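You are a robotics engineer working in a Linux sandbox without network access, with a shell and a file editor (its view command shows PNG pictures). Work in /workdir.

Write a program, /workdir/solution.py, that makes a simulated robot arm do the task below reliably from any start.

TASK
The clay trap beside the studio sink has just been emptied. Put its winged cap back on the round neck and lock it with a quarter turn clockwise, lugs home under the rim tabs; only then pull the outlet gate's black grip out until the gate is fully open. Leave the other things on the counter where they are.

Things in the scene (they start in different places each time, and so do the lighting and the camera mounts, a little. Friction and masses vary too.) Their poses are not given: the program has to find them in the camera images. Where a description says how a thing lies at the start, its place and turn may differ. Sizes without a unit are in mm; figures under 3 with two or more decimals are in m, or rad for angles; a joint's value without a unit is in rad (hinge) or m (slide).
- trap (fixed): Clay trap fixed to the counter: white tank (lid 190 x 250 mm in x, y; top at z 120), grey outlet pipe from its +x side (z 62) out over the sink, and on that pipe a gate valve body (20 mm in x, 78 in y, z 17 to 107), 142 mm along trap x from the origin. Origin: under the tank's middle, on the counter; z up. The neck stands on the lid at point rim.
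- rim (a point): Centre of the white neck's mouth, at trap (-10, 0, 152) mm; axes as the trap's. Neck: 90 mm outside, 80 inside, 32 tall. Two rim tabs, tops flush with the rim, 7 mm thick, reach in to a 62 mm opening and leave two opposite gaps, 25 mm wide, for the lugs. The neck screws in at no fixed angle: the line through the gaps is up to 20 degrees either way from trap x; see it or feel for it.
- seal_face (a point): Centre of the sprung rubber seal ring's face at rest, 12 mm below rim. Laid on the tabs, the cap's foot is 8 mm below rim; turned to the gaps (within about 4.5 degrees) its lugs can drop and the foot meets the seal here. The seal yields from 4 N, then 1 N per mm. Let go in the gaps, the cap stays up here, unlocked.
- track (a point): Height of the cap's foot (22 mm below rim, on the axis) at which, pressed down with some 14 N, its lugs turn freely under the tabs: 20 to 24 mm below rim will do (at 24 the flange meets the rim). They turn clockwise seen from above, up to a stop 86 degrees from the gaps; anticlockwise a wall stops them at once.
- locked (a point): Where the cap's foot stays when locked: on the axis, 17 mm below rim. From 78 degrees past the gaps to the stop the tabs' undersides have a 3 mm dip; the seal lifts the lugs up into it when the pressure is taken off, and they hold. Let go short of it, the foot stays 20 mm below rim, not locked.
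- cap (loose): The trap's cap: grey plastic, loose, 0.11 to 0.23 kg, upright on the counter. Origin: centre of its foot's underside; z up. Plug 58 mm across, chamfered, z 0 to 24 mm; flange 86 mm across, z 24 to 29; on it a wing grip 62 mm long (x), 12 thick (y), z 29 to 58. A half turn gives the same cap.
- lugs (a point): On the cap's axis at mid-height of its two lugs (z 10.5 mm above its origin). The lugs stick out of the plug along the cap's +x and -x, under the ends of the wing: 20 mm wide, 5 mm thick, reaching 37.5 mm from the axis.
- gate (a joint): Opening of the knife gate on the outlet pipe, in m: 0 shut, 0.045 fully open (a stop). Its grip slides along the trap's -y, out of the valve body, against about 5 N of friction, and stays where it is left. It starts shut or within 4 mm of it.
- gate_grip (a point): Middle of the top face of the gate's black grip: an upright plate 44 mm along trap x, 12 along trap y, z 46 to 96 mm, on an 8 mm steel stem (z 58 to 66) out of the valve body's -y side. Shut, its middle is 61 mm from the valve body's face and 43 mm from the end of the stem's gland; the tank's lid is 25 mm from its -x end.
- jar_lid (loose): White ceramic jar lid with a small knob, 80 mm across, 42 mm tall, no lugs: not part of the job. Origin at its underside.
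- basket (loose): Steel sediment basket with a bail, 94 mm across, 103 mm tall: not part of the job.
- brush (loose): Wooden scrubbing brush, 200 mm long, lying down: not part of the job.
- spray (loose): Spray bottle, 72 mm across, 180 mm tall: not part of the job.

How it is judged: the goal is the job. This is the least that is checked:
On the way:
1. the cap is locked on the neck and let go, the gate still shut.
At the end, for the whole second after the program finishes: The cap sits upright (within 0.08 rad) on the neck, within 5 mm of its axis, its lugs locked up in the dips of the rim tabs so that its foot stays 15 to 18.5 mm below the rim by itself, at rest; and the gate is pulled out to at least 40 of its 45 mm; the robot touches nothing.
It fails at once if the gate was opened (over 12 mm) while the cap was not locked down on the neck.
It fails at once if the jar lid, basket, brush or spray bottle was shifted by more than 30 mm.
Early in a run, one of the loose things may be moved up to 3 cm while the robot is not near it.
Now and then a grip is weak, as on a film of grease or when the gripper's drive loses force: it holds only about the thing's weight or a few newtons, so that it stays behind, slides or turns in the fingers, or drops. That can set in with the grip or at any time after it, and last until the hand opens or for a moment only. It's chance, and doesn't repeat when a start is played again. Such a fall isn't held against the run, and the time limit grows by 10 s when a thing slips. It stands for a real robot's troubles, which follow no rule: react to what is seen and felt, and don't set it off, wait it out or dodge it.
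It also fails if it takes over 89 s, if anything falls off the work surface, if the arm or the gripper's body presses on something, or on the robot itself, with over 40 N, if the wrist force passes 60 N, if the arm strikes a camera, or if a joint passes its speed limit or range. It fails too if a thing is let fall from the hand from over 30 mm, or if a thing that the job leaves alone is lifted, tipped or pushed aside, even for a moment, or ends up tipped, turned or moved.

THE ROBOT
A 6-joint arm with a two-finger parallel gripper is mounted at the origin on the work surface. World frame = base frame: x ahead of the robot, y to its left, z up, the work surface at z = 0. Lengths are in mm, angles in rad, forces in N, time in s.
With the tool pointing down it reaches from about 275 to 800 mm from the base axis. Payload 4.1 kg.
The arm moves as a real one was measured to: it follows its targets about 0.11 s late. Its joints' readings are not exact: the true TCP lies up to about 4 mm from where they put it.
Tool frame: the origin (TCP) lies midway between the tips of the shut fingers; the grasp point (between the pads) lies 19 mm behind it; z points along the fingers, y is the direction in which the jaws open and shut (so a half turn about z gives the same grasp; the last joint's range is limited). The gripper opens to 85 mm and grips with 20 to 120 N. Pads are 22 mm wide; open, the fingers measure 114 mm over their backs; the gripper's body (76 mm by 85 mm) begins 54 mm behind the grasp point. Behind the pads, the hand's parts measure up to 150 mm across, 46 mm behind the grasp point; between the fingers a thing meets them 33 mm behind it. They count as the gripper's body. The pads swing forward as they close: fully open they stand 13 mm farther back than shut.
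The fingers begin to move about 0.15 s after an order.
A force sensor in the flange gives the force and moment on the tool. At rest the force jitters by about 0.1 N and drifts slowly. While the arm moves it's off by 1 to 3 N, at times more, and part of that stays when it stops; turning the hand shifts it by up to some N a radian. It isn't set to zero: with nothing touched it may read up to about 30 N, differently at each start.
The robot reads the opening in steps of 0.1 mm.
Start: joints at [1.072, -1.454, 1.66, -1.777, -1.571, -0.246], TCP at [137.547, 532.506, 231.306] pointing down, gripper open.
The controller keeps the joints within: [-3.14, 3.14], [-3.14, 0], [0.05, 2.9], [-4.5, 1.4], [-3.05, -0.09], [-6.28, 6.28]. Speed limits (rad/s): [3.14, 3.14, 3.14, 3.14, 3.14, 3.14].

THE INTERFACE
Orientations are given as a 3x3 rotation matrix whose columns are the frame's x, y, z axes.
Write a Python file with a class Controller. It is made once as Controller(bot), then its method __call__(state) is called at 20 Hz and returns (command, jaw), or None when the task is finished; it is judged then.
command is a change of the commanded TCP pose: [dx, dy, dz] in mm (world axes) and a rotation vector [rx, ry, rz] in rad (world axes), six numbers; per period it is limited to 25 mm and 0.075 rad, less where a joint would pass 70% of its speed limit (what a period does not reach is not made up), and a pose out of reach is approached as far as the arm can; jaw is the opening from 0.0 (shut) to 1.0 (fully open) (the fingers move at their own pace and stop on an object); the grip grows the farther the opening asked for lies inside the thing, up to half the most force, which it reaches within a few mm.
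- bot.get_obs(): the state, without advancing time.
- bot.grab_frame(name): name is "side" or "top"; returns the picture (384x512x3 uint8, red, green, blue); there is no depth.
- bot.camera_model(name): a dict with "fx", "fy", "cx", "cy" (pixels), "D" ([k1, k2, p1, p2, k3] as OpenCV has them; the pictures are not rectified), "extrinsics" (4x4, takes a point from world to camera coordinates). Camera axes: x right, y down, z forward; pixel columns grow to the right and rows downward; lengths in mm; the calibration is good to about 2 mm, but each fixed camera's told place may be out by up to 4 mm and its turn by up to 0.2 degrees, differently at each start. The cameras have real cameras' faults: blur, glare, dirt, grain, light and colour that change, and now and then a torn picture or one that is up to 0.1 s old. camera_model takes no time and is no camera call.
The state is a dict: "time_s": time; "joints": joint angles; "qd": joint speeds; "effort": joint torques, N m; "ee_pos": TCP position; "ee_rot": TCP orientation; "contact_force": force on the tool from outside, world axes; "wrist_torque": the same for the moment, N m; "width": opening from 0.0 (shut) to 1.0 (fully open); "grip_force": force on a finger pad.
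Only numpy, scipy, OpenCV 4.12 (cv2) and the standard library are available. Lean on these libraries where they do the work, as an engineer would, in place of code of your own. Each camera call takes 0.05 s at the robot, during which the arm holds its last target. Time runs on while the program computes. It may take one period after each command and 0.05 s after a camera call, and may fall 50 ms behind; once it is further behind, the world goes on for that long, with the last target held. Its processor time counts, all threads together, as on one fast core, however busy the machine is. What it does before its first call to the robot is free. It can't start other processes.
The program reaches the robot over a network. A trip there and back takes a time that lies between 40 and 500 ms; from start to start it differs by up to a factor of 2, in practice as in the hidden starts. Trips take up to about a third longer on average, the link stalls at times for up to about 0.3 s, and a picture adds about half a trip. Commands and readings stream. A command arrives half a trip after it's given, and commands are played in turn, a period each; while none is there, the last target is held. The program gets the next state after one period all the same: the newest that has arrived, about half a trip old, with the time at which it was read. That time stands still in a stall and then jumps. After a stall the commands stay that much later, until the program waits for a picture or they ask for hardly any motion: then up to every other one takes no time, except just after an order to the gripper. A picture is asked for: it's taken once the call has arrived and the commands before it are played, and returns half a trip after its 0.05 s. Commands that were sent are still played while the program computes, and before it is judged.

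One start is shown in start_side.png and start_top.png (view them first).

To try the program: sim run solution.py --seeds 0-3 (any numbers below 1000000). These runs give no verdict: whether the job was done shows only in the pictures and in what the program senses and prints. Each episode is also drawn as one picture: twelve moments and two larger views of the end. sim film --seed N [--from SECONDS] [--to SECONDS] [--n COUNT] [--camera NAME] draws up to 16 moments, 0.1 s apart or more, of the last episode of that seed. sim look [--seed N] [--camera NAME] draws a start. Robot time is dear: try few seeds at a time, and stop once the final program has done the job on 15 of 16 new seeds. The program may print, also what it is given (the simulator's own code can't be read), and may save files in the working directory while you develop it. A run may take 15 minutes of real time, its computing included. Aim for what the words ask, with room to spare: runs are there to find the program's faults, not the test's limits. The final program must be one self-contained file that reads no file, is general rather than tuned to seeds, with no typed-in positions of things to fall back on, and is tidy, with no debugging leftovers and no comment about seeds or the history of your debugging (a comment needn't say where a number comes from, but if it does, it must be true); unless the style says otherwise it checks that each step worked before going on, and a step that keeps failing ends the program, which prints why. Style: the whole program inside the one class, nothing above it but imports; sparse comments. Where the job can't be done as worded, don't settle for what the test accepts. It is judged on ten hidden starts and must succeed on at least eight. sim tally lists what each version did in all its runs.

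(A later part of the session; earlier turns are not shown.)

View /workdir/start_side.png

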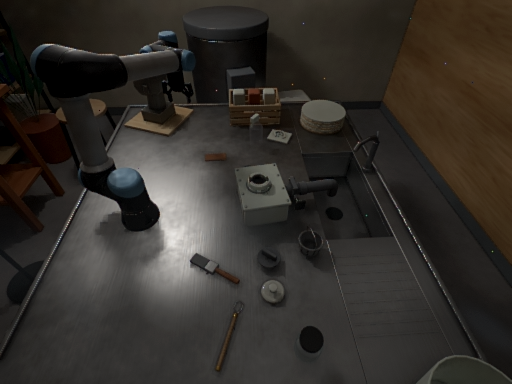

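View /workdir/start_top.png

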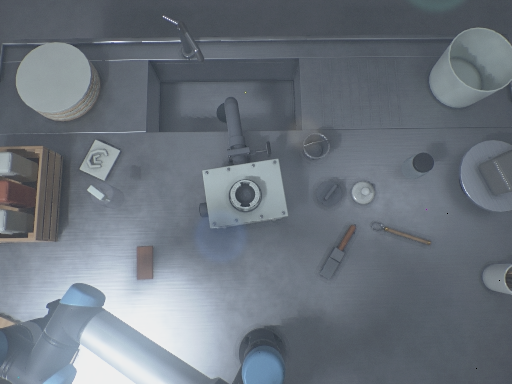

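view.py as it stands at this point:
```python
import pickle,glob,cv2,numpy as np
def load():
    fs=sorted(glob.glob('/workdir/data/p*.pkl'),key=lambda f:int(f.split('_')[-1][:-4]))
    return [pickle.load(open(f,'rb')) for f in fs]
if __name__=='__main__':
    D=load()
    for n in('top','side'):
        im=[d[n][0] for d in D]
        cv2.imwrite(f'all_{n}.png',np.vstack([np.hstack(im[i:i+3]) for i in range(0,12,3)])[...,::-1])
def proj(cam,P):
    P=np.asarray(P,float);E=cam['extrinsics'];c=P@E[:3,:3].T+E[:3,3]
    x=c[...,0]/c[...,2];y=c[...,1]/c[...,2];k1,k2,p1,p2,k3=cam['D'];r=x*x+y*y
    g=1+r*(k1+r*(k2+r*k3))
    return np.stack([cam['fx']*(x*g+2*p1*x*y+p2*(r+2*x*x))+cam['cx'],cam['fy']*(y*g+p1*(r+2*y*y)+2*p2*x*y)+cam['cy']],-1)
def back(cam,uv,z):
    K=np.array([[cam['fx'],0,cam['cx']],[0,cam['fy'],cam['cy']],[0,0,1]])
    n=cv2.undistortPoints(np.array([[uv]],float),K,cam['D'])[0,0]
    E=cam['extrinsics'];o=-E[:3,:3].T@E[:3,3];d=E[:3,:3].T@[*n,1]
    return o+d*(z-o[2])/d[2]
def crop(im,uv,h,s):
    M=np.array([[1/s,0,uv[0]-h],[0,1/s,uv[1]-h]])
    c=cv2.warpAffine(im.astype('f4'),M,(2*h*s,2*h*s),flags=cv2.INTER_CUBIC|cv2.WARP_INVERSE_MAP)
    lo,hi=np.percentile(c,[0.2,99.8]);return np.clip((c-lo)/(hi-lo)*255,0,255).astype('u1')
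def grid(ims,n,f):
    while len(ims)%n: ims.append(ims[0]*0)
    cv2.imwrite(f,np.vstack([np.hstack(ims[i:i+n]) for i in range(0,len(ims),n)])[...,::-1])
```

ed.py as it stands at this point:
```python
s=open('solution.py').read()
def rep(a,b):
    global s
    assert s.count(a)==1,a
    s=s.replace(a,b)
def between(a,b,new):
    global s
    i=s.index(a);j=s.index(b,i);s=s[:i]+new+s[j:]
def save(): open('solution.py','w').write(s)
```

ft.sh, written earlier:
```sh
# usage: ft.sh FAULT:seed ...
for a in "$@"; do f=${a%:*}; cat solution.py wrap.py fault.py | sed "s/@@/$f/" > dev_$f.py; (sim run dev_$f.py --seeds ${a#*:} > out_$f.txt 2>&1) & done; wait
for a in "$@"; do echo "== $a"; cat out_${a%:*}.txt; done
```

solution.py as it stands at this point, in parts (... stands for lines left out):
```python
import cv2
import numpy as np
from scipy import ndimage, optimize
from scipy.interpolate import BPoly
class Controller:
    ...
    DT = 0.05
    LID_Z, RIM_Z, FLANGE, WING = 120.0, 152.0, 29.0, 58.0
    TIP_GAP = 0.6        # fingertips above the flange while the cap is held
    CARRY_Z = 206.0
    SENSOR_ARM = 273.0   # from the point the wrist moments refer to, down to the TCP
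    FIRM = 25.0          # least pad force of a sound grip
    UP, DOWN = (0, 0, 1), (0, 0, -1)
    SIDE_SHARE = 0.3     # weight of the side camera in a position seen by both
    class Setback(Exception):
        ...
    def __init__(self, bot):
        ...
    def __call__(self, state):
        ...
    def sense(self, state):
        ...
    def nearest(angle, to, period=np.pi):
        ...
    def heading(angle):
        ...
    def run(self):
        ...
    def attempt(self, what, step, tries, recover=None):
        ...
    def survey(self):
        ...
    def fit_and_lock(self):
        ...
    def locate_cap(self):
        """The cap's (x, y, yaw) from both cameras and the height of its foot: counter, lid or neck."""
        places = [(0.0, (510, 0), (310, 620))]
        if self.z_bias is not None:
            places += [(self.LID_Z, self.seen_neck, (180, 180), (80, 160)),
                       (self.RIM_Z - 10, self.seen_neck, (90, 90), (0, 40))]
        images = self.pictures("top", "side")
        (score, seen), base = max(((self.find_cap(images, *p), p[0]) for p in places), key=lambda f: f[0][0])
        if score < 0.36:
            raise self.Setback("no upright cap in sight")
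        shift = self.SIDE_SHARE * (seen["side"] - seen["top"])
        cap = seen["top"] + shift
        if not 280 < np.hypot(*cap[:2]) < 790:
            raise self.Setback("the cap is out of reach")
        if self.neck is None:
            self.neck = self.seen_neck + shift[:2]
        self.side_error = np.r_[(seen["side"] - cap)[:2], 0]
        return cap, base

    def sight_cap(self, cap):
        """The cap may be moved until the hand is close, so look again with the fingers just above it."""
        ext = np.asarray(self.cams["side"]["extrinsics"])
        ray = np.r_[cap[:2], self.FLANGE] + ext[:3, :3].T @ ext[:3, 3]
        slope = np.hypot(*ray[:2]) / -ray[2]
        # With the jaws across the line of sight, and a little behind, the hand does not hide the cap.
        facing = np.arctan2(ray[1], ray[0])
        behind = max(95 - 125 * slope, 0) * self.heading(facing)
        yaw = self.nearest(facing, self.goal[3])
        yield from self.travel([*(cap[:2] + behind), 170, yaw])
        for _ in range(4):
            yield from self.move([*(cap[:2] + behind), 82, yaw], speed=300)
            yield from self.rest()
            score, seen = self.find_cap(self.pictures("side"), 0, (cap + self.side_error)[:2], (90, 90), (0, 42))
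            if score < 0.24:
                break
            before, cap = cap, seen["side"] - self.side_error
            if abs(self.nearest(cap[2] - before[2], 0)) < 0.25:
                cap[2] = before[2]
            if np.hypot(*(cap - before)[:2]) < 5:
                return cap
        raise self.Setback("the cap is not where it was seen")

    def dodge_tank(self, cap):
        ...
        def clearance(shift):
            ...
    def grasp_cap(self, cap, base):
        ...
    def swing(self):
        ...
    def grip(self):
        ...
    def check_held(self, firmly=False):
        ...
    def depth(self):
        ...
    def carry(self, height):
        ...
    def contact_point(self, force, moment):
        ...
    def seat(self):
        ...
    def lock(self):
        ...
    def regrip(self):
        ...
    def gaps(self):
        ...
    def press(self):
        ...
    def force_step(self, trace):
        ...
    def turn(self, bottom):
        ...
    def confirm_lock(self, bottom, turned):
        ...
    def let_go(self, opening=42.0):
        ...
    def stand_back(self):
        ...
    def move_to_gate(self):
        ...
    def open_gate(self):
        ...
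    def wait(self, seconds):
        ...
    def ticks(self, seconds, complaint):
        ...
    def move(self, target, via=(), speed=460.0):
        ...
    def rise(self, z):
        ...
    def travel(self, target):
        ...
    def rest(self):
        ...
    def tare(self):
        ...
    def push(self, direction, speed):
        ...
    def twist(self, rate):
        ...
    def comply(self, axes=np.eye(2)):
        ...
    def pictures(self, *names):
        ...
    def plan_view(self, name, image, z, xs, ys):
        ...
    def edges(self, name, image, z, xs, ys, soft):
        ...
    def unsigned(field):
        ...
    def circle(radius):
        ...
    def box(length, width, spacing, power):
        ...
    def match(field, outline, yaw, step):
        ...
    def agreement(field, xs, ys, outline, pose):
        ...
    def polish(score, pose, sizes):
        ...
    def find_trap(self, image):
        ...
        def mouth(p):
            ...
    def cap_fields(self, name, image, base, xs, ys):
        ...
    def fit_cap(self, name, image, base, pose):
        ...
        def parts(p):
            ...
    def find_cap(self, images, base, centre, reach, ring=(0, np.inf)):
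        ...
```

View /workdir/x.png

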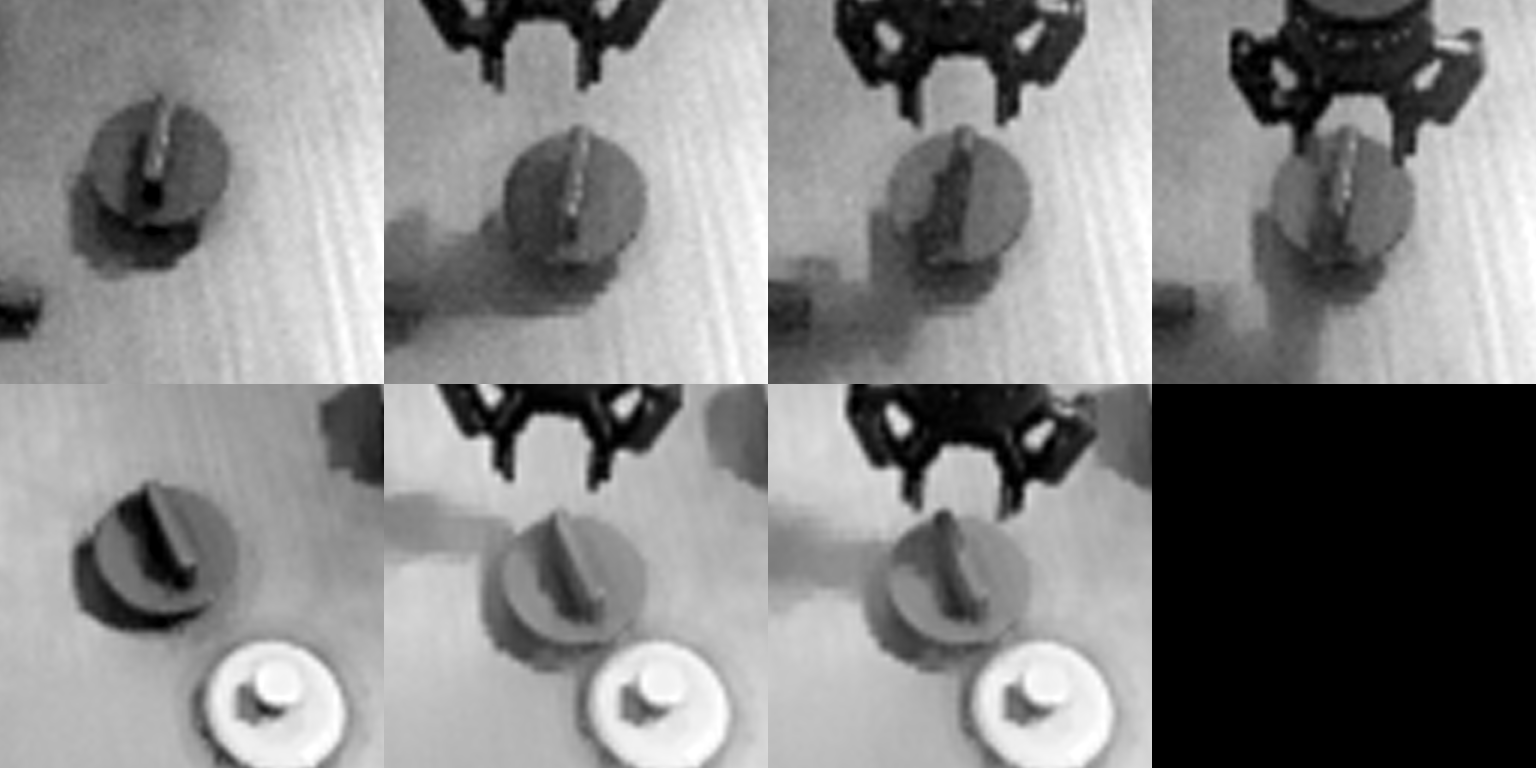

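```bash
cd /workdir; cat > t4.py <<'E'
from view import *
from solution import Controller
from scipy import ndimage
np.set_printoptions(precision=2,suppress=True,linewidth=150)
cv2.setNumThreads(1)
def mk(cams):
    c=Controller.__new__(Controller);c.cams=cams;c.disc=c.circle(43);c.wing=c.box(60,9,3,1);return c
def track(c,im,guess,w):
    xs,ys=(g+np.arange(-96,96,1.5) for g in guess[:2])
    low,high=c.cap_fields('side',im,0,xs,ys)
    d=c.match(low,c.disc,0,1.5);wi=c.match(high,c.wing,guess[2],1.5)
    m=d+w*np.maximum(wi,0);m[np.hypot(xs[:,None]-guess[0],ys-guess[1])>42]=-1
    i,j=np.unravel_index(m.argmax(),m.shape);b=m[i,j]
    m[np.hypot(xs[:,None]-xs[i],ys-ys[j])<7]=-1
    return np.array([xs[i],ys[j]]),b,m.max(),d[i,j],wi[i,j]
cases=[]
for f in sorted(glob.glob('logs/*.pkl')):
    L,fr,cams=pickle.load(open(f,'rb'));c=mk(cams)
    if not isinstance(fr[0][2],dict): continue
    g=None
    for n,t,r in fr:
        if len(r)==2:
            s,p=c.find_cap(r,0,(510,0),(310,620));g=p['side'].copy();g[2]=.7*p['top'][2]+.3*g[2]
        elif 'side' in r:
            s,p=c.find_cap(r,0,g[:2],(90,90),(0,42));cases.append((f,c,r['side'],g,p['side'],s))
for d in load():
    c=mk(d['cam']);im={n:np.median(np.array(d[n][:3],'f4').mean(-1),0) for n in('top','side')}
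    s,p=c.find_cap(im,0,(510,0),(310,620));g=p['side'].copy();g[2]=.7*p['top'][2]+.3*g[2];cases.append(('probe',c,im['side'],g,p['side'],s))
pickle.dump([(a[0],a[1].cams,*a[2:]) for a in cases],open('cases.pkl','wb'))
for w in(0,.3,.5,1):
    R=[]
    for f,c,im,g,p,s in cases:
        q,b,b2,d,wi=track(c,im,g,w);R.append((np.hypot(*(q-p[:2])),b,b-b2,d,wi,s,*q))
    R=np.array(R);print('w',w,len(R),'min score',np.sort(R[:,1])[:4],'median err',np.median(R[:,0]))
    for k in np.where((R[:,0]>3.5)|(R[:,2]<.1))[0]: print('  ',cases[k][0],R[k])
E
python3 t4.py
```

```text
w 0 85 min score [0.34 0.35 0.35 0.36] median err 1.5
   logs/14553.pkl [  20.81    0.55    0.18    0.55   -0.18    0.29  502.19 -271.92]
   logs/14553.pkl [  17.37    0.53    0.21    0.53   -0.35    0.23  500.69 -271.92]
   logs/14553.pkl [  26.49    0.51    0.11    0.51   -0.3     0.3   498.09 -274.41]
   logs/14553.pkl [   0.79    0.37    0.02    0.37    0.46    0.46  501.09 -271.41]
   logs/14553.pkl [  27.32    0.54    0.22    0.54   -0.38    0.3   499.59 -272.91]
   logs/14553.pkl [   4.25    0.35    0.03    0.35   -0.1     0.46  498.09 -269.91]
   logs/14553.pkl [  30.14    0.56    0.17    0.56   -0.35    0.27  501.51 -271.06]
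   logs/14553.pkl [   3.31    0.39    0.06    0.39    0.27    0.46  500.01 -269.56]
   logs/14553.pkl [  28.7     0.55    0.14    0.55   -0.43    0.26  500.01 -272.56]
   logs/14553.pkl [   0.45    0.38    0.05    0.38    0.47    0.47  501.51 -272.56]
   logs/14553.pkl [  15.95    0.54    0.18    0.54   -0.29    0.25  501.4  -272.53]
   logs/14553.pkl [  28.38    0.55    0.21    0.55   -0.34    0.25  501.4  -272.53]
   logs/14553.pkl [   0.53    0.34    0.03    0.34    0.49    0.45  501.4  -272.53]
   logs/14553.pkl [  28.68    0.54    0.18    0.54   -0.32    0.27  501.31 -272.56]
   logs/14553.pkl [   0.3     0.35    0.05    0.35    0.52    0.46  501.31 -272.56]
   logs/14553.pkl [  30.25    0.51    0.14    0.51   -0.33    0.27  501.31 -271.06]
   logs/14553.pkl [   0.25    0.36    0.01    0.36    0.48    0.45  501.31 -272.56]
   logs/14555.pkl [   0.47    0.46    0.08    0.46    0.57    0.54  405.71 -254.33]
   logs/20959.pkl [  4.73   0.73   0.25   0.73   0.03   0.46 475.92 -78.77]
   logs/25221.pkl [   0.53    0.5     0.09    0.5     0.56    0.55  646.16 -291.24]
   logs/28005.pkl [   5.22    0.47    0.11    0.47    0.5     0.52  507.01 -277.43]
   logs/2832.pkl [  3.51   0.73   0.29   0.73   0.03   0.42 475.75 -78.8 ]
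   logs/2833.pkl [   0.5     0.59    0.09    0.59    0.6     0.61  528.08 -295.6 ]
   logs/7853.pkl [   1.76    0.39    0.01    0.39    0.43    0.42  496.94 -162.55]
   logs/7857.pkl [   2.78    0.36    0.08    0.36    0.32    0.44  591.27 -401.19]
   logs/7861.pkl [  23.24    0.46    0.03    0.46   -0.22    0.33  426.66 -222.29]
   logs/7861.pkl [   0.94    0.5     0.06    0.5     0.22    0.41  413.16 -202.79]
   probe [   1.5     0.46    0.01    0.46    0.48    0.45  534.12 -183.87]
   probe [   4.74    0.69    0.15    0.69    0.15    0.55  499.87 -266.38]
   probe [  4.74   0.72   0.25   0.72   0.04   0.52 475.73 -78.72]
   probe [  1.5    0.5    0.05   0.5    0.52   0.55 477.1  -88.56]
   probe [   1.5     0.48    0.05    0.48    0.39    0.51  562.6  -297.31]
   probe [  33.54    0.48    0.07    0.48   -0.14    0.48  646.51 -303.07]
   probe [   4.5     0.72    0.14    0.72    0.45    0.55  545.58 -311.87]
   probe [   2.12    0.4     0.02    0.4     0.38    0.56  597.1  -380.34]
   probe [   1.5     0.46    0.05    0.46    0.45    0.57  497.27 -161.39]
   probe [  20.18    0.53    0.      0.53   -0.54    0.58  593.75 -290.28]
   probe [   1.5     0.41    0.      0.41    0.57    0.57  593.88 -312.87]
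   probe [  4.74   0.49   0.14   0.49   0.41   0.58 549.88 -65.85]
   probe [   1.5     0.56    0.08    0.56    0.56    0.52  439.63 -122.18]
   probe [   1.5     0.53    0.09    0.53    0.41    0.55  532.35 -296.24]
w 0.3 85 min score [0.46 0.48 0.48 0.49] median err 0.6909943961946499
   logs/14553.pkl [  20.81    0.55    0.18    0.55   -0.18    0.29  502.19 -271.92]
   logs/14553.pkl [  17.37    0.53    0.21    0.53   -0.35    0.23  500.69 -271.92]
   logs/14553.pkl [  26.49    0.51    0.11    0.51   -0.3     0.3   498.09 -274.41]
   logs/14553.pkl [   0.79    0.51    0.1     0.37    0.46    0.46  501.09 -271.41]
   logs/14553.pkl [  27.32    0.54    0.21    0.54   -0.38    0.3   499.59 -272.91]
   logs/14553.pkl [   0.5     0.48    0.1     0.34    0.47    0.46  501.09 -272.91]
   logs/14553.pkl [  30.14    0.56    0.17    0.56   -0.35    0.27  501.51 -271.06]
   logs/14553.pkl [   0.62    0.48    0.09    0.34    0.47    0.46  501.51 -272.56]
   logs/14553.pkl [  28.7     0.55    0.14    0.55   -0.43    0.26  500.01 -272.56]
   logs/14553.pkl [  15.95    0.54    0.18    0.54   -0.29    0.25  501.4  -272.53]
   logs/14553.pkl [  28.38    0.55    0.21    0.55   -0.34    0.25  501.4  -272.53]
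   logs/14553.pkl [   0.53    0.49    0.09    0.34    0.49    0.45  501.4  -272.53]
   logs/14553.pkl [  28.68    0.54    0.18    0.54   -0.32    0.27  501.31 -272.56]
   logs/14553.pkl [  30.25    0.51    0.14    0.51   -0.33    0.27  501.31 -271.06]
   logs/20959.pkl [  4.73   0.74   0.17   0.73   0.03   0.46 475.92 -78.77]
   logs/28005.pkl [   5.22    0.62    0.1     0.47    0.5     0.52  507.01 -277.43]
   logs/7857.pkl [   1.99    0.5     0.1     0.39    0.38    0.43  589.77 -398.19]
   logs/7861.pkl [   1.54    0.46    0.      0.39    0.24    0.33  414.66 -202.79]
   probe [   0.      0.62    0.09    0.46    0.53    0.45  532.62 -183.87]
   probe [   4.5     0.86    0.17    0.72    0.45    0.55  545.58 -311.87]
   probe [  4.5    0.63   0.11   0.47   0.53   0.58 551.38 -65.85]
w 0.5 85 min score [0.51 0.51 0.51 0.53] median err 0.5340409802015641
   logs/14553.pkl [  20.81    0.55    0.18    0.55   -0.18    0.29  502.19 -271.92]
   logs/14553.pkl [  17.37    0.53    0.21    0.53   -0.35    0.23  500.69 -271.92]
   logs/14553.pkl [  26.49    0.51    0.08    0.51   -0.3     0.3   498.09 -274.41]
   logs/14553.pkl [   0.79    0.6     0.1     0.37    0.46    0.46  501.09 -271.41]
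   logs/14553.pkl [  27.32    0.54    0.14    0.54   -0.38    0.3   499.59 -272.91]
   logs/14553.pkl [  30.14    0.56    0.17    0.56   -0.35    0.27  501.51 -271.06]
   logs/14553.pkl [  28.7     0.55    0.14    0.55   -0.43    0.26  500.01 -272.56]
   logs/14553.pkl [  15.95    0.54    0.18    0.54   -0.29    0.25  501.4  -272.53]
   logs/14553.pkl [  28.38    0.55    0.2     0.55   -0.34    0.25  501.4  -272.53]
   logs/14553.pkl [  28.68    0.54    0.15    0.54   -0.32    0.27  501.31 -272.56]
   logs/14553.pkl [  30.25    0.51    0.14    0.51   -0.33    0.27  501.31 -271.06]
   logs/7857.pkl [   0.99    0.59    0.06    0.36    0.46    0.43  589.77 -399.69]
   logs/7861.pkl [   1.54    0.51    0.05    0.39    0.24    0.33  414.66 -202.79]
   probe [   4.5     0.95    0.19    0.72    0.45    0.55  545.58 -311.87]
   probe [  4.5    0.74   0.1    0.47   0.53   0.58 551.38 -65.85]
w 1 85 min score [0.53 0.54 0.54 0.54] median err 0.36443022149992393
   logs/14553.pkl [  20.81    0.55    0.16    0.55   -0.18    0.29  502.19 -271.92]
   logs/14553.pkl [  17.37    0.53    0.11    0.53   -0.35    0.23  500.69 -271.92]
   logs/14553.pkl [   1.76    0.61    0.08    0.25    0.37    0.3   504.09 -301.41]
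   logs/14553.pkl [   0.43    0.61    0.07    0.19    0.42    0.3   505.59 -299.91]
   logs/14553.pkl [   0.36    0.58    0.02    0.2     0.38    0.27  504.51 -301.06]
   logs/14553.pkl [  28.7     0.55    0.02    0.55   -0.43    0.26  500.01 -272.56]
   logs/14553.pkl [  15.95    0.54    0.02    0.54   -0.29    0.25  501.4  -272.53]
   logs/14553.pkl [  28.38    0.55    0.03    0.55   -0.34    0.25  501.4  -272.53]
   logs/14553.pkl [  28.68    0.54    0.      0.54   -0.32    0.27  501.31 -272.56]
   logs/14553.pkl [   0.79    0.54    0.02    0.21    0.33    0.27  504.31 -301.06]
   logs/7861.pkl [   0.94    0.73    0.06    0.5     0.22    0.41  413.16 -202.79]
   probe [   4.5     1.17    0.24    0.72    0.45    0.55  545.58 -311.87]
```

```bash
cd /workdir; python3 - <<'E'
from ed import *
between("            score, seen = self.find_cap(self.pictures(\"side\")","        raise self.Setback(\"the cap is not where",'''            score, seen = self.track_cap(self.pictures("side")["side"], cap + self.side_error)
            if score < 0.42:
                break
            before, cap = cap, seen - self.side_error
            if np.hypot(*(cap - before)[:2]) < 5:
                return cap
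''')
rep("if score < 0.36:","if score < 0.38:")
s=open('solution.py').read()
import ed
ed.s+='''
    def track_cap(self, image, pose):
        """The cap near a known pose in the side picture. The hand's shadow can hide the wing, so it counts less."""
        xs, ys = (c + np.arange(-96, 96, 1.5) for c in pose[:2])
        low, high = self.cap_fields("side", image, 0, xs, ys)
        score = self.match(low, self.disc, 0, 1.5) + 0.6 * np.maximum(self.match(high, self.wing, pose[2], 1.5), 0)
        score[np.hypot(xs[:, None] - pose[0], ys - pose[1]) > 42] = -1
        i, j = np.unravel_index(score.argmax(), score.shape)
        return score[i, j], np.array([xs[i], ys[j], pose[2]])
'''
save()
E
cat >> wrap.py <<'E'
    def track_cap(s,*a):
        r=super().track_cap(*a);print('  %.1f track %.2f'%(s.time,r[0]),r[1][:2].round(1));return r
E
cat solution.py; bash ft.sh C:21
```

```text
import cv2
import numpy as np
from scipy import ndimage, optimize
from scipy.interpolate import BPoly


class Controller:
    """Locks the cap on the clay trap, then opens the gate. Poses are (x, y, z, yaw), tool down."""

    DT = 0.05
    LID_Z, RIM_Z, FLANGE, WING = 120.0, 152.0, 29.0, 58.0
    TIP_GAP = 0.6        # fingertips above the flange while the cap is held
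    CARRY_Z = 206.0
    SENSOR_ARM = 273.0   # from the point the wrist moments refer to, down to the TCP
    FIRM = 25.0          # least pad force of a sound grip
    UP, DOWN = (0, 0, 1), (0, 0, -1)
    SIDE_SHARE = 0.3     # weight of the side camera in a position seen by both

    class Setback(Exception):
        """A step did not work."""

    def __init__(self, bot):
        cv2.setNumThreads(1)
        self.disc, self.wing = self.circle(43), self.box(60, 9, 3, 1)
        self.bot = bot
        self.cams = {name: bot.camera_model(name) for name in ("top", "side")}
        self.zero = np.zeros(6)
        self.goal = np.zeros(4)
        self.sense(bot.get_obs())
        self.home, self.goal, self.sent = self.pose.copy(), self.pose.copy(), self.pose.copy()
        self.jaw = 85.0
        self.z_bias = None   # height reading minus true height, from touching the cap on the counter
        self.neck = self.seated = self.cap = self.gate = None
        self.job = self.run()

    def __call__(self, state):
        self.sense(state)
        try:
            next(self.job)
        except StopIteration:
            return None
        except self.Setback as why:
            print(f"Stopped: {why}")
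            return None
        step = self.goal - self.sent
        step /= max(np.linalg.norm(step[:3]) / 24, abs(step[3]) / 0.074, 1)
        self.sent += step
        return [*step[:3], 0.0, 0.0, step[3]], self.jaw / 85

    def sense(self, state):
        rot = np.asarray(state["ee_rot"])
        yaw = self.nearest(np.arctan2(rot[1, 0], rot[0, 0]), self.goal[3], 2 * np.pi)
        self.pose = np.r_[state["ee_pos"], yaw]
        self.raw = np.r_[state["contact_force"], state["wrist_torque"]]
        self.force, self.moment = np.split(self.raw - self.zero, 2)
        self.width, self.squeeze = 85 * state["width"], state["grip_force"]
        self.time = state["time_s"]

    @staticmethod
    def nearest(angle, to, period=np.pi):
        return to + (angle - to + period / 2) % period - period / 2

    @staticmethod
    def heading(angle):
        return np.array([np.cos(angle), np.sin(angle)])

    # ---- the job ----

    def run(self):
        yield from self.attempt("finding the trap", self.survey, 4)
        yield from self.attempt("fitting the cap", self.fit_and_lock, 5, self.stand_back)
        yield from self.move_to_gate()
        yield from self.attempt("opening the gate", self.open_gate, 4, self.let_go)
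        yield from self.rise(self.CARRY_Z)
        yield from self.rest()
        print(f"Done at {self.time:.1f} s.")

    def attempt(self, what, step, tries, recover=None):
        for left in reversed(range(tries)):
            try:
                return (yield from step())
            except self.Setback as why:
                print(f"{self.time:.1f} s, {what}: {why}")
            if recover and left:
                yield from recover()
        raise self.Setback(f"{what} failed {tries} times")

    def survey(self):
        yield
        self.seen_neck, self.trap_yaw, self.gap_yaw, lid, mouth = self.find_trap(self.pictures("top")["top"])
        if lid < 0.25 or mouth < 0.75:
            raise self.Setback("no clear view of the lid and neck")

    def fit_and_lock(self):
        cap, base = (self.cap, 0.0) if self.cap is not None else self.locate_cap()
        self.cap = None
        self.jaw = 42.0
        if base == 0:
            cap = yield from self.sight_cap(cap)
        else:
            yield from self.travel([*cap[:2], base + 85, self.nearest(cap[2], self.goal[3])])
        yield from self.grasp_cap(cap, base)
        if base <= self.LID_Z or self.depth() < 10.5:
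            self.cap = cap if base == 0 else None    # where to look first if it stays behind
            yield from self.carry(self.CARRY_Z if base <= self.LID_Z else self.RIM_Z + self.FLANGE + 6)
            yield from self.seat()
        self.regripped = False
        yield from self.attempt("locking the cap", self.lock, 4, self.regrip)
        yield from self.let_go()

    def locate_cap(self):
        """The cap's (x, y, yaw) from both cameras and the height of its foot: counter, lid or neck."""
        places = [(0.0, (510, 0), (310, 620))]
        if self.z_bias is not None:
            places += [(self.LID_Z, self.seen_neck, (180, 180), (80, 160)),
                       (self.RIM_Z - 10, self.seen_neck, (90, 90), (0, 40))]
        images = self.pictures("top", "side")
        (score, seen), base = max(((self.find_cap(images, *p), p[0]) for p in places), key=lambda f: f[0][0])
        if score < 0.38:
            raise self.Setback("no upright cap in sight")
        shift = self.SIDE_SHARE * (seen["side"] - seen["top"])
        cap = seen["top"] + shift
        if not 280 < np.hypot(*cap[:2]) < 790:
            raise self.Setback("the cap is out of reach")
        if self.neck is None:
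            self.neck = self.seen_neck + shift[:2]
        self.side_error = np.r_[(seen["side"] - cap)[:2], 0]
        return cap, base

    def sight_cap(self, cap):
        """The cap may be moved until the hand is close, so look again with the fingers just above it."""
        ext = np.asarray(self.cams["side"]["extrinsics"])
        ray = np.r_[cap[:2], self.FLANGE] + ext[:3, :3].T @ ext[:3, 3]
        slope = np.hypot(*ray[:2]) / -ray[2]
        # With the jaws across the line of sight, and a little behind, the hand does not hide the cap.
        facing = np.arctan2(ray[1], ray[0])
        behind = max(95 - 125 * slope, 0) * self.heading(facing)
        yaw = self.nearest(facing, self.goal[3])
        yield from self.travel([*(cap[:2] + behind), 170, yaw])
        for _ in range(4):
            yield from self.move([*(cap[:2] + behind), 82, yaw], speed=300)
            yield from self.rest()
            score, seen = self.track_cap(self.pictures("side")["side"], cap + self.side_error)
            if score < 0.42:
                break
            before, cap = cap, seen - self.side_error
            if np.hypot(*(cap - before)[:2]) < 5:
                return cap
        raise self.Setback("the cap is not where it was seen")

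    def dodge_tank(self, cap):
        """Shift along the jaws that keeps the knuckles off the trap; closing then draws the cap out."""
        jaws = self.heading(cap[2] + np.pi / 2)
        axes = np.array([self.heading(self.trap_yaw), self.heading(self.trap_yaw + np.pi / 2)])

        def clearance(shift):
            knuckles = (cap[:2] - self.neck + np.outer(shift + np.linspace(-60, 60, 5), jaws)) @ axes.T
            return np.linalg.norm(knuckles - np.clip(knuckles, [-85, -125], [175, 125]), axis=1).min()
        return jaws * max(sorted(range(-24, 25, 2), key=abs), key=lambda shift: min(clearance(shift), 23))

    def grasp_cap(self, cap, base):
        """Feels for the flange with the open fingertips, then closes on the wing just above it."""
        shift = self.dodge_tank(cap) if base == 0 else np.zeros(2)
        self.jaw = min(42 + 2 * np.hypot(*shift), 85)
        flange = base + self.FLANGE + (self.z_bias or 0) - self.swing()
        margin, speed = (8, 5) if base <= self.LID_Z else (17, 8)
        spot = [*(cap[:2] + shift), flange + margin, self.nearest(cap[2], self.goal[3])]
        yield from self.move([*spot[:2], self.goal[2], spot[3]])
        yield from self.move(spot, speed=250)
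        yield from self.tare()
        for _ in self.ticks(8, "the fingertips never met the flange"):
            if self.force[2] > 3.5:
                break
            if self.pose[2] < flange - margin:
                raise self.Setback("no flange under the fingertips")
            self.push(self.DOWN, speed)
            yield
        touch = self.pose[2] + self.swing()
        if base == 0:
            self.z_bias = touch - self.FLANGE
        self.goal[2] = touch + self.TIP_GAP
        yield from self.wait(0.15)
        yield from self.grip()

    def swing(self):
        """How far the fingertips will move forward in closing on the wing."""
        return 13 * ((self.jaw - 11) / 74) ** 2

    def grip(self):
        for _ in range(3):
            for _ in self.wait(self.jaw / 60 + 0.45):
                self.jaw = max(self.jaw - 3, 0)
                self.comply()
                yield
            if not 8 < self.width < 15:
                raise self.Setback(f"the fingers closed to {self.width:.1f} mm")
            if self.squeeze > self.FIRM:
                return
            print(f"{self.time:.1f} s: weak grip, gripping again")
            yield from self.let_go(30.0)
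        raise self.Setback("the grip stays weak")

    def check_held(self, firmly=False):
        if self.width < 6:
            raise self.Setback("it slipped out of the fingers")
        if firmly and (self.squeeze < self.FIRM or self.width > 16):
            raise self.Setback("the grip gave way")

    def depth(self):
        """How far the held cap's foot is below the rim."""
        return self.RIM_Z + self.FLANGE + self.TIP_GAP + self.z_bias - self.pose[2]

    def carry(self, height):
        z = height + self.z_bias
        for _ in self.move([*self.goal[:2], z, self.goal[3]], speed=300):
            if self.pose[2] > 120:
                self.cap = None
            self.check_held()
            yield
        for _ in self.move([*self.neck, z, self.nearest(self.gap_yaw, self.goal[3])], speed=350):
            self.check_held()
            yield

    def contact_point(self, force, moment):
        """Where, beside the tool axis, the cap's foot is being pushed up."""
        arm = self.SENSOR_ARM + self.FLANGE
        return np.array([-1000 * moment[1] - arm * force[0], 1000 * moment[0] - arm * force[1]]) / force[2]

    def seat(self):
        """Lowers the cap until its lugs are in the gaps, sliding away from whatever holds it up."""
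        yield from self.tare()
        start = self.goal.copy()
        best = unloaded = depth = self.depth()
        since = self.time
        load = np.zeros(6)
        sweep, span = -1, np.radians(6)
        # A long way under load is the seal yielding, however far the cap has slid in the fingers.
        while depth < 12.5 and depth - unloaded < 7:
            self.check_held()
            if self.squeeze < self.FIRM and self.force[2] > 4:
                yield from self.grip()
            depth = self.depth()
            if self.force[2] < 3.5:
                unloaded = depth
            if depth > best + 1:
                best, since = depth, self.time
            if self.time - since > 7 or np.hypot(*(self.goal - start)[:2]) > 20:
                raise self.Setback(f"the cap will not go in (foot {depth:.1f} mm below the rim)")
            load += 0.4 * (self.raw - self.zero - load)
            self.comply()
            if self.force[2] < 7 or self.force[2] < 12 and self.time - since < 0.5:
                self.push(self.DOWN, 9 if depth < -3 and self.force[2] < 3.5 else 5)
            else:
                self.goal[2] += 0.15 * (self.force[2] - 12) * self.DT
            if min(load[2], self.force[2]) > 4 and depth < 10.5:
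                point = self.contact_point(load[:3], load[3:])
                self.goal[:2] -= 4 * self.DT * point / max(np.hypot(*point), 20)
                if depth > 4.5 and self.time - since > 1:
                    if sweep * (self.goal[3] - start[3]) > span or sweep * self.moment[2] < -0.5:
                        sweep, span = -sweep, span + np.radians(4)
                    self.twist(0.17 * sweep)
            yield
        self.gap_yaw, self.seated = self.pose[3], self.pose[:2]

    def lock(self):
        bottom = yield from self.press()
        if self.depth() < 22.3 and not self.regripped:
            raise self.Setback("the cap has shifted in the fingers")
        turned = yield from self.turn(bottom)
        yield from self.confirm_lock(bottom, turned)

    def regrip(self):
        """Levels the cap against the rim with the open fingertips and takes a fresh grip."""
        yield from self.let_go(32.0)
        self.goal[3] = max(self.goal[3], self.gaps() - np.radians(84))
        self.goal[2] += 2
        yield from self.wait(0.4)
        bottom = yield from self.press()
        if self.depth() < 20:
            raise self.Setback("the cap is not down in the neck")
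        self.goal[2] = bottom + self.swing() + 1.5
        yield from self.grip()
        self.regripped = True

    def gaps(self):
        """The hand's yaw with the lugs in the gaps."""
        return self.nearest(self.gap_yaw, self.pose[3] + np.pi / 4)

    def press(self):
        """Compresses the seal until the flange meets the rim; returns the hand's height there."""
        trace = []
        for _ in self.ticks(10, "the flange never met the rim"):
            self.check_held()
            if self.force_step(trace) > 3.5 and self.force[2] > 17 or self.force[2] > 26:
                break
            if self.depth() > 32:
                raise self.Setback("there is no cap under the hand")
            self.comply()
            self.push(self.DOWN, 8 if self.force[2] < 10 else 2.5)
            yield
        self.goal[2] += 1.5
        return self.pose[2]

    def force_step(self, trace):
        """Change of the vertical force over the last millimetre of travel; the seal alone makes 1 N."""
        trace.append((self.pose[2], self.force[2]))
        return self.force[2] - next((f for z, f in reversed(trace) if abs(z - self.pose[2]) > 1), trace[0][1])

    def turn(self, bottom):
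        """Turns the cap clockwise along the track until it stops; returns the degrees past the gaps."""
        yield from self.wait(0.3)
        gaps = self.gaps()
        drag = [self.moment[2]]
        for _ in self.ticks(14, "the turn takes too long"):
            self.check_held(firmly=True)
            sent, turned = np.degrees(gaps - self.goal[3]), np.degrees(gaps - self.pose[3])
            if turned < 74:
                drag.append(self.moment[2])
            if self.moment[2] - np.median(drag[-12:]) > (0.9 if turned < 74 else 0.6) or turned > 98:
                break
            self.comply()
            self.goal[2] += 1.5 * (bottom + 1.5 - self.pose[2]) * self.DT
            self.twist(-np.interp(np.hypot(*self.force[:2]), [12, 22], [0.55, 0.14]) if sent < 77 else -0.14)
            yield
        self.goal[3] = self.pose[3] + 0.015
        yield from self.wait(0.2)
        return turned

    def confirm_lock(self, bottom, turned):
        """Lets the seal lift the cap until the tabs hold it: by 7 mm in the dips, by 4 mm short of them."""
        trace, rise = [], 0.0
        for _ in self.ticks(5, "the cap does not rise"):
            if self.force_step(trace) < -3.5 and self.force[2] < 2 or rise > 9.5:
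< truncated lines 334-352 >
...ould still be where it was picked."""
        yield from self.let_go()
        if self.cap is None and np.abs(self.goal - self.home)[:3].max() > 5:
            yield from self.rise(self.CARRY_Z + 20)
            yield from self.travel([*self.home[:3], self.goal[3]])
            yield from self.rest()

    def move_to_gate(self):
        self.along, self.out = self.heading(self.trap_yaw), self.heading(self.trap_yaw - np.pi / 2)
        self.shut = self.neck + 152 * self.along + 100 * self.out
        if self.seated is not None:
            self.shut += (self.seated - self.neck) @ self.out * self.out
        # Aim a little outward, so that closing the fingers cannot jam the gate against its seat.
        self.gate = 4.0
        yield from self.rise(self.CARRY_Z)
        yaw = self.nearest(self.trap_yaw, self.goal[3])
        yield from self.move([*(self.shut + self.gate * self.out), self.CARRY_Z, yaw])

    def open_gate(self):
        along, out, shut = self.along, self.out, self.shut
        yield from self.move([*(shut + self.gate * out), 77 + self.z_bias, self.goal[3]], speed=250)
        yield from self.tare()
        yield from self.grip()
        for _ in self.ticks(12, "the pull takes too long"):
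            self.gate = (self.pose[:2] - shut) @ out - max(self.width - 11, 0) / 2
            self.check_held(firmly=True)
            if -self.force[:2] @ out > 17:
                break
            if self.gate > 56:
                raise self.Setback("no stop felt")
            self.comply(along[None])
            self.push([*out, 0], 18 if (self.goal[:2] - shut) @ out < 38 else 6)
            yield
        self.goal[:2] = self.pose[:2] - 0.5 * out
        print(f"{self.time:.1f} s: the gate stopped at about {self.gate:.0f} mm")
        if self.gate < 39:
            raise self.Setback("the gate is stuck short of open")
        yield from self.wait(0.2)
        yield from self.let_go()

    # ---- motion ----

    def wait(self, seconds):
        for _ in range(round(seconds / self.DT)):
            yield

    def ticks(self, seconds, complaint):
        yield from range(round(seconds / self.DT))
        raise self.Setback(complaint)

    def move(self, target, via=(), speed=460.0):
        """A smooth free move along the Bezier curve with control points `via`."""
        curve = BPoly(np.array([self.goal, *via, target], float)[:, None], [0, 1])
        phase = np.linspace(0, np.pi, 21)
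        rate = curve.derivative()((1 - np.cos(phase)) / 2) * (np.pi / 2 * np.sin(phase))[:, None]
        linear, angular = np.linalg.norm(rate[:, :3], axis=1).max(), np.abs(rate[:, 3]).max()
        # The last joint has to make up for the swing of the base as well.
        seconds = max(linear / speed, angular / 1.4, (angular + linear / 350) / 2, np.sqrt(linear / 400))
        for phase in np.linspace(0, np.pi, int(seconds / self.DT) + 3)[1:]:
            self.goal = curve((1 - np.cos(phase)) / 2)
            yield

    def rise(self, z):
        if self.goal[2] < z:
            yield from self.move([*self.goal[:2], z, self.goal[3]])

    def travel(self, target):
        """A long move arches over the trap."""
        far = np.hypot(*(self.goal[:2] - target[:2])) > 100
        arch = [*self.seen_neck, 330, (self.goal[3] + target[3]) / 2]
        yield from self.move(target, via=[arch] if far else [])

    def rest(self):
        """Waits for the arm to arrive; motion that the robot's limits cut off is sent once more."""
        for tick in self.ticks(4, "the arm is not where it was sent"):
            if np.all(np.abs(self.goal - self.pose) < [0.5, 0.5, 0.5, 0.01]):
                return
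            if tick == 35:
                self.sent = self.pose.copy()
            yield

    def tare(self):
        yield from self.rest()
        yield from self.wait(0.15)
        readings = []
        for _ in self.wait(0.2):
            readings.append(self.raw)
            yield
        self.zero = np.mean(readings, axis=0)
        self.force, self.moment = np.split(self.raw - self.zero, 2)

    def push(self, direction, speed):
        """One period of feeling along. The target may not run far ahead of the arm, in case the link stalls."""
        direction = np.asarray(direction, float)
        allowed = 0.27 * speed + 0.14 * abs(self.force @ direction)
        ahead = (self.goal - self.pose)[:3] @ direction
        self.goal[:3] += direction * np.clip(allowed - ahead, 0, speed * self.DT)

    def twist(self, rate):
        if (self.goal[3] - self.pose[3]) / rate < 0.35:
            self.goal[3] += rate * self.DT

    def comply(self, axes=np.eye(2)):
        """One period of yielding to the sideways force."""
        force = axes @ self.force[:2]
        size = np.linalg.norm(force)
        self.goal[:2] += 0.3 * self.DT * max(size - 2, 0) / max(size, 2) * force @ axes

    # ---- vision ----

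    def pictures(self, *names):
        """For each camera the grey median of three frames, which rejects a torn one."""
        frames = np.array([[self.bot.grab_frame(name) for name in names] for _ in range(3)], "f4")
        return dict(zip(names, np.median(frames.mean(axis=-1), axis=0)))

    def plan_view(self, name, image, z, xs, ys):
        """The picture resampled on the horizontal plane at height z, indexed [x, y]."""
        cam = self.cams[name]
        ext = np.asarray(cam["extrinsics"])
        gx, gy = np.meshgrid(xs, ys, indexing="ij")
        p = [e[0] * gx + e[1] * gy + e[2] * z + e[3] for e in ext[:3]]
        x, y = p[0] / p[2], p[1] / p[2]
        k1, k2, p1, p2, k3 = cam["D"]
        r = x * x + y * y
        g = 1 + r * (k1 + r * (k2 + r * k3))
        u = cam["fx"] * (x * g + 2 * p1 * x * y + p2 * (r + 2 * x * x)) + cam["cx"]
        v = cam["fy"] * (y * g + p1 * (r + 2 * y * y) + 2 * p2 * x * y) + cam["cy"]
        return cv2.remap(image, u.astype("f4"), v.astype("f4"), cv2.INTER_CUBIC,
                         borderMode=cv2.BORDER_REPLICATE)

    def edges(self, name, image, z, xs, ys, soft):
        """Brightness gradient on a plane, as complex numbers that level off at 1 above `soft`."""
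        step = float(xs[1] - xs[0])
        view = np.log(np.maximum(self.plan_view(name, image, z, xs, ys), 0) + 8)
        gx, gy = np.gradient(cv2.GaussianBlur(view, (0, 0), 1.5 / step), step)
        return (gx + 1j * gy) / (np.hypot(gx, gy) + soft)

    @staticmethod
    def unsigned(field):
        """Doubles the angles, so that dark-to-light and light-to-dark edges look alike."""
        return field * field / (np.abs(field) + 1e-6)

    @staticmethod
    def circle(radius):
        outward = np.exp(1j * np.linspace(0, 2 * np.pi, 72, endpoint=False))
        return radius * outward, -outward, 2

    @staticmethod
    def box(length, width, spacing, power):
        along = np.arange(-length / 2 + spacing, length / 2 - spacing / 2, spacing)
        across = np.arange(-width / 2 + spacing, width / 2 - spacing / 2, spacing)
        side, end = along + 0.5j * width, length / 2 + 1j * across
        points = np.r_[side, -side, end, -end]
        return points, np.repeat([-1j, 1j, -1, 1], [len(side)] * 2 + [len(end)] * 2), power

    @staticmethod
    def match(field, outline, yaw, step):
        """Mean edge agreement of an outline at every place of an edge field."""
        points, normals = (a * np.exp(1j * yaw) for a in outline[:2])
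        half = int(np.abs(points).max() / step) + 2
        kernel = np.zeros((2 * half + 1,) * 2, complex)
        index = tuple(np.rint(c / step).astype(int) + half for c in (points.real, points.imag))
        np.add.at(kernel, index, normals ** outline[2] / len(points))
        return sum(cv2.filter2D(part(field).astype("f4"), -1, part(kernel).astype("f4"),
                                borderType=cv2.BORDER_CONSTANT) for part in (np.real, np.imag))

    @staticmethod
    def agreement(field, xs, ys, outline, pose):
        points, normals = (a * np.exp(1j * pose[2]) for a in outline[:2])
        step = xs[1] - xs[0]
        at = [(points.real + pose[0] - xs[0]) / step, (points.imag + pose[1] - ys[0]) / step]
        return np.mean((ndimage.map_coordinates(field, at, order=1) * np.conj(normals ** outline[2])).real)

    @staticmethod
    def polish(score, pose, sizes):
        simplex = np.vstack([np.zeros(3), np.eye(3)])
        fit = optimize.minimize(lambda d: -score(pose + d * sizes), np.zeros(3), method="Nelder-Mead",
                                options={"initial_simplex": simplex, "xatol": 0.05, "fatol": 1e-3})
        return pose + fit.x * sizes, -fit.fun

    def find_trap(self, image):
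        """Neck centre, trap yaw and gap-line yaw from the top picture, and the two fits' scores."""
        xs, ys = np.arange(200, 850, 4.0), np.arange(-550, 600, 4.0)
        field = self.unsigned(self.edges("top", image, self.LID_Z, xs, ys, 0.01))
        lid = self.box(190, 250, 4, 2)
        yaws = np.radians(np.arange(-42, 43, 3))
        scores = np.array([self.match(field, lid, a, 4) for a in yaws])
        k, i, j = np.unravel_index(scores.argmax(), scores.shape)
        pose = np.array([xs[i], ys[j], yaws[k]])
        xs, ys = (c + np.arange(-180, 180, 1.5) for c in pose[:2])
        field = self.unsigned(self.edges("top", image, self.LID_Z, xs, ys, 0.04))
        pose, lid_score = self.polish(lambda p: self.agreement(field, xs, ys, lid, p), pose, [2, 2, 0.02])

        guess = pose[:2] - 10 * self.heading(pose[2])
        span = np.arange(-50, 50.1, 1.0)
        view = self.plan_view("top", image, self.RIM_Z, guess[0] + span, guess[1] + span)
        grid = span[:, None] + 1j * span
        band = grid[(np.abs(grid) > 24) & (np.abs(grid) < 42)]
        slots = np.maximum(np.abs(band.imag) - 12.5, np.abs(band) - 40)
        white = np.tanh(np.minimum(np.abs(band) - 31, slots) / 2.5)

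        def mouth(p):
            at = band * np.exp(1j * p[2]) + p[0] + 1j * p[1]
            seen = ndimage.map_coordinates(view, [at.real + 50, at.imag + 50], order=1, mode="nearest")
            return np.corrcoef(seen, white)[0, 1]
        start = max((np.array([0, 0, pose[2] + a]) for a in np.radians(np.arange(-25, 26, 5))), key=mouth)
        fit, mouth_score = self.polish(mouth, start, [1.5, 1.5, 0.05])
        return guess + fit[:2], pose[2], fit[2], lid_score, mouth_score

    def cap_fields(self, name, image, base, xs, ys):
        return (self.unsigned(self.edges(name, image, base + self.FLANGE - 1, xs, ys, 0.012)),
                self.edges(name, image, base + self.WING - 1, xs, ys, 0.025))

    def fit_cap(self, name, image, base, pose):
        """Refined (x, y, yaw) of the cap in one picture, and how much it looks like the cap."""
        xs, ys = (c + np.arange(-60, 60, 1.0) for c in pose[:2])
        fields = self.cap_fields(name, image, base, xs, ys)

        def parts(p):
            return [self.agreement(f, xs, ys, o, p) for f, o in zip(fields, (self.disc, self.wing))]
        pose, _ = self.polish(lambda p: sum(parts(p)), pose, [2, 2, 0.08])
        # The basket is also a disc with a bar across, but it has a thin bright rim.
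        view = np.log(np.maximum(self.plan_view(name, image, base + self.FLANGE, xs, ys), 0) + 8)
        rays = np.outer(self.circle(1)[0], np.arange(22, 58)) + (pose[0] - xs[0]) + 1j * (pose[1] - ys[0])
        rays = ndimage.map_coordinates(view, [rays.real, rays.imag], order=1, mode="nearest")
        rim = np.median((rays[:, 6:-6] - np.maximum(rays[:, :-12], rays[:, 12:])).max(axis=1))
        return pose, np.sqrt(np.prod(np.maximum(parts(pose), 0))) - 1.5 * max(rim - 0.06, 0)

    def find_cap(self, images, base, centre, reach, ring=(0, np.inf)):
        """Best cap standing at height `base`, `ring` away from `centre`: its score and pose in each picture."""
        xs, ys = (np.arange(c - r, c + r, 3.0) for c, r in zip(centre, reach))
        yaws = np.radians(np.arange(0, 180, 12))
        maps = {}
        for name, image in images.items():
            low, high = self.cap_fields(name, image, base, xs, ys)
            wing = np.array([self.match(high, self.wing, a, 3) for a in yaws])
            maps[name] = np.maximum(self.match(low, self.disc, 0, 3), 0) * np.maximum(wing, 0)
        joint = np.prod([ndimage.maximum_filter(m, (1, 5, 5)) for m in maps.values()], axis=0)
        distance = np.hypot(xs[:, None] - centre[0], ys - centre[1])
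        joint[:, (distance < ring[0]) | (distance > ring[1])] = -1
        found = []
        for _ in range(3):
            k, i, j = np.unravel_index(joint.argmax(), joint.shape)
            near = np.s_[max(i - 2, 0):i + 3], np.s_[max(j - 2, 0):j + 3]
            poses, scores = {}, []
            for name, m in maps.items():
                a, b = np.unravel_index(m[k][near].argmax(), m[k][near].shape)
                start = np.array([xs[near[0]][a], ys[near[1]][b], yaws[k]])
                poses[name], score = self.fit_cap(name, images[name], base, start)
                scores.append(score)
            spread = np.linalg.norm(np.ptp([p[:2] for p in poses.values()], axis=0))
            found.append((np.mean(scores) - 0.02 * max(spread - 12, 0), poses))
            joint[:, max(i - 12, 0):i + 13, max(j - 12, 0):j + 13] = -1
        return max(found, key=lambda f: f[0])

    def track_cap(self, image, pose):
        """The cap near a known pose in the side picture. The hand's shadow can hide the wing, so it counts less."""
        xs, ys = (c + np.arange(-96, 96, 1.5) for c in pose[:2])
        low, high = self.cap_fields("side", image, 0, xs, ys)
        score = self.match(low, self.disc, 0, 1.5) + 0.6 * np.maximum(self.match(high, self.wing, pose[2], 1.5), 0)
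        score[np.hypot(xs[:, None] - pose[0], ys - pose[1]) > 42] = -1
        i, j = np.unravel_index(score.argmax(), score.shape)
        return score[i, j], np.array([xs[i], ys[j], pose[2]])
== C:21
seed 21: ran (59.55 s, 2.19 s of it while the program computed)
  peaks (forces smoothed over 0.04 s; joint_speed as a share of its limit): {'wrist_N': 21.36, 'joint_speed': 0.35}
  printed:
      trap [541.7 232.1] [-11.8 -27. ] [0.55 0.97]
      0.0 cap base 0 0.60 {'top': [490.0, -240.1, 74.2], 'side': [485.7, -247.5, 70.4]}
      6.2 track 0.90 [ 502.2 -271.5]
      7.2 track 0.56 [ 500.7 -271.5]
      FAULT at 14.9583 [540. 219. 208.   3.]
    16.0 s, fitting the cap: it slipped out of the fingers
      19.5 cap base 0 0.31 {'top': [351.0, -139.8, 0.7], 'side': [350.4, -149.5, 5.1]}
      19.5 cap base 120 0.23 {'top': [608.1, 140.1, 73.8], 'side': [620.5, 139.7, 78.4]}
      19.5 cap base 142 0.58 {'top': [540.2, 233.4, 160.1], 'side': [537.2, 226.6, 163.6]}
      seated in 4.1 s [-0.6 -0.2 -0.   0. ] zbias 2.5
    35.5 s, locking the cap: the cap has shifted in the fingers
    47.4 s: turned 88 deg, the cap rose 7.0 mm
    56.5 s: the gate stopped at about 48 mm
    Done at 58.2 s.
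      log /workdir/logs/25132.pkl min squeeze 0
seed 21 drawn, picture: /workdir/pics/film_63_21.png
1 run
```

```bash
cd /workdir; python3 - <<'E'
from ed import *
import ed
rep("        yaw = self.nearest(facing, self.goal[3])","        yaw = self.nearest(facing, self.home[3])")
rep("yield from self.travel([*self.home[:3], self.goal[3]])","yield from self.travel(self.home)")
ed.s=ed.s.replace("dodge_tank","tank_shift")
rep('''        self.z_bias = None   # height reading minus true height, from touching the cap on the counter
        self.neck = self.seated = self.cap = self.gate = None
''','''        self.z_bias = None   # correction of heights, from touching the cap on the counter
        self.seen_neck = self.trap_yaw = self.gap_yaw = None
        self.neck = self.seated = self.cap = self.side_error = None
        self.shut = self.gate = None
        self.regripped = False
''')
rep("    FIRM = 25.0 ","    WORKSPACE = (510, 0), (310, 620)    # centre and half-size of the area searched\n    FIRM = 25.0 ")
rep("[(0.0, (510, 0), (310, 620))]","[(0.0, *self.WORKSPACE)]")
rep('''    TIP_GAP = 0.6        # fingertips above the flange while the cap is held
    CARRY_Z = 206.0
''','''    CARRY_Z = 206.0
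    UP, DOWN = (0, 0, 1), (0, 0, -1)
    WORKSPACE = (510, 0), (310, 620)    # centre and half-size of the area searched
    TIP_GAP = 0.6        # fingertips above the flange while the cap is held
''')
rep("    WORKSPACE = (510, 0), (310, 620)    # centre and half-size of the area searched\n    FIRM","    FIRM")
rep("    UP, DOWN = (0, 0, 1), (0, 0, -1)\n    SIDE","    SIDE")
rep('''        self.along, self.out = self.heading(self.trap_yaw), self.heading(self.trap_yaw - np.pi / 2)
        self.shut = self.neck + 152 * self.along + 100 * self.out
        if self.seated is not None:
            self.shut += (self.seated - self.neck) @ self.out * self.out
''','''        along, out = self.trap_axes()
        self.shut = self.neck + 152 * along + 100 * out
        if self.seated is not None:
            self.shut += (self.seated - self.neck) @ out * out
''')
rep("self.gate * self.out)","self.gate * out)")
rep("        along, out, shut = self.along, self.out, self.shut\n","        (along, out), shut = self.trap_axes(), self.shut\n")
rep("        axes = np.array([self.heading(self.trap_yaw), self.heading(self.trap_yaw + np.pi / 2)])\n","        axes = self.trap_axes()\n")
rep("    # ---- the job ----",'''    def trap_axes(self):
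        """The trap's +x (to the outlet) and -y (the way the gate opens)."""
        return np.array([self.heading(self.trap_yaw), self.heading(self.trap_yaw - np.pi / 2)])

    # ---- the job ----''')
rep("    @staticmethod\n    def circle","    # An outline is (points, inward normals, power): power 1 for a bright shape, 2 for unsigned edges.\n\n    @staticmethod\n    def circle")
rep("if self.force_step(trace) > 3.5 and self.force[2] > 17 or","if (self.force_step(trace) > 3.5 and self.force[2] > 17) or")
rep("if self.force_step(trace) < -3.5 and self.force[2] < 2 or","if (self.force_step(trace) < -3.5 and self.force[2] < 2) or")
rep("or self.force[2] < 12 and self.time - since < 0.5:","or (self.force[2] < 12 and self.time - since < 0.5):")
save()
E
sed -i 's/dodge_tank/tank_shift/g' wrap.py fault.py; sim run solution.py --seeds 100-107
```

```text
seed 100: ran (42.57 s, 1.32 s of it while the program computed)
  peaks (forces smoothed over 0.04 s; joint_speed as a share of its limit): {'wrist_N': 23.1, 'joint_speed': 0.52}
  printed:
    30.8 s: turned 88 deg, the cap rose 6.5 mm
    39.4 s: the gate stopped at about 44 mm
    Done at 41.2 s.
seed 101: ran (45.23 s, 1.43 s of it while the program computed)
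  peaks (forces smoothed over 0.04 s; joint_speed as a share of its limit): {'wrist_N': 23.34, 'joint_speed': 0.41}
  printed:
    33.3 s: turned 86 deg, the cap rose 6.8 mm
    42.2 s: the gate stopped at about 44 mm
    Done at 43.9 s.
seed 102: ran (43.08 s, 1.25 s of it while the program computed)
  peaks (forces smoothed over 0.04 s; joint_speed as a share of its limit): {'wrist_N': 21.68, 'joint_speed': 0.47}
  printed:
    30.8 s: turned 88 deg, the cap rose 6.4 mm
    40.0 s: the gate stopped at about 46 mm
    Done at 41.7 s.
seed 103: ran (46.96 s, 1.33 s of it while the program computed)
  peaks (forces smoothed over 0.04 s; joint_speed as a share of its limit): {'wrist_N': 23.58, 'joint_speed': 0.48}
  printed:
    34.4 s: turned 88 deg, the cap rose 7.0 mm
    43.7 s: the gate stopped at about 48 mm
    Done at 45.5 s.
seed 104: ran (44.96 s, 1.39 s of it while the program computed)
  peaks (forces smoothed over 0.04 s; joint_speed as a share of its limit): {'wrist_N': 22.81, 'joint_speed': 0.49}
  printed:
    32.4 s: turned 88 deg, the cap rose 6.2 mm
    41.7 s: the gate stopped at about 47 mm
    Done at 43.6 s.
seed 105: ran (45.4 s, 0.7 s of it while the program computed)
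  peaks (forces smoothed over 0.04 s; joint_speed as a share of its limit): {'wrist_N': 22.54, 'joint_speed': 0.49}
  printed:
    33.6 s: turned 87 deg, the cap rose 6.8 mm
    42.2 s: the gate stopped at about 44 mm
    Done at 44.0 s.
seed 106: ran (43.47 s, 1.16 s of it while the program computed)
  peaks (forces smoothed over 0.04 s; joint_speed as a share of its limit): {'wrist_N': 22.09, 'joint_speed': 0.39}
  printed:
    31.3 s: turned 88 deg, the cap rose 6.8 mm
    40.3 s: the gate stopped at about 44 mm
    Done at 42.1 s.
seed 107: ran (44.95 s, 0.71 s of it while the program computed)
  peaks (forces smoothed over 0.04 s; joint_speed as a share of its limit): {'wrist_N': 21.52, 'joint_speed': 0.49}
  printed:
    32.3 s: turned 89 deg, the cap rose 6.3 mm
    41.9 s: the gate stopped at about 46 mm
    Done at 43.5 s.
seed 100 drawn, picture: /workdir/pics/film_71_100.png
seed 101 drawn, picture: /workdir/pics/film_71_101.png
seed 102 drawn, picture: /workdir/pics/film_71_102.png
seed 103 drawn, picture: /workdir/pics/film_71_103.png
seed 104 drawn, picture: /workdir/pics/film_71_104.png
seed 105 drawn, picture: /workdir/pics/film_71_105.png
seed 106 drawn, picture: /workdir/pics/film_71_106.png
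seed 107 drawn, picture: /workdir/pics/film_71_107.png
8 run
```

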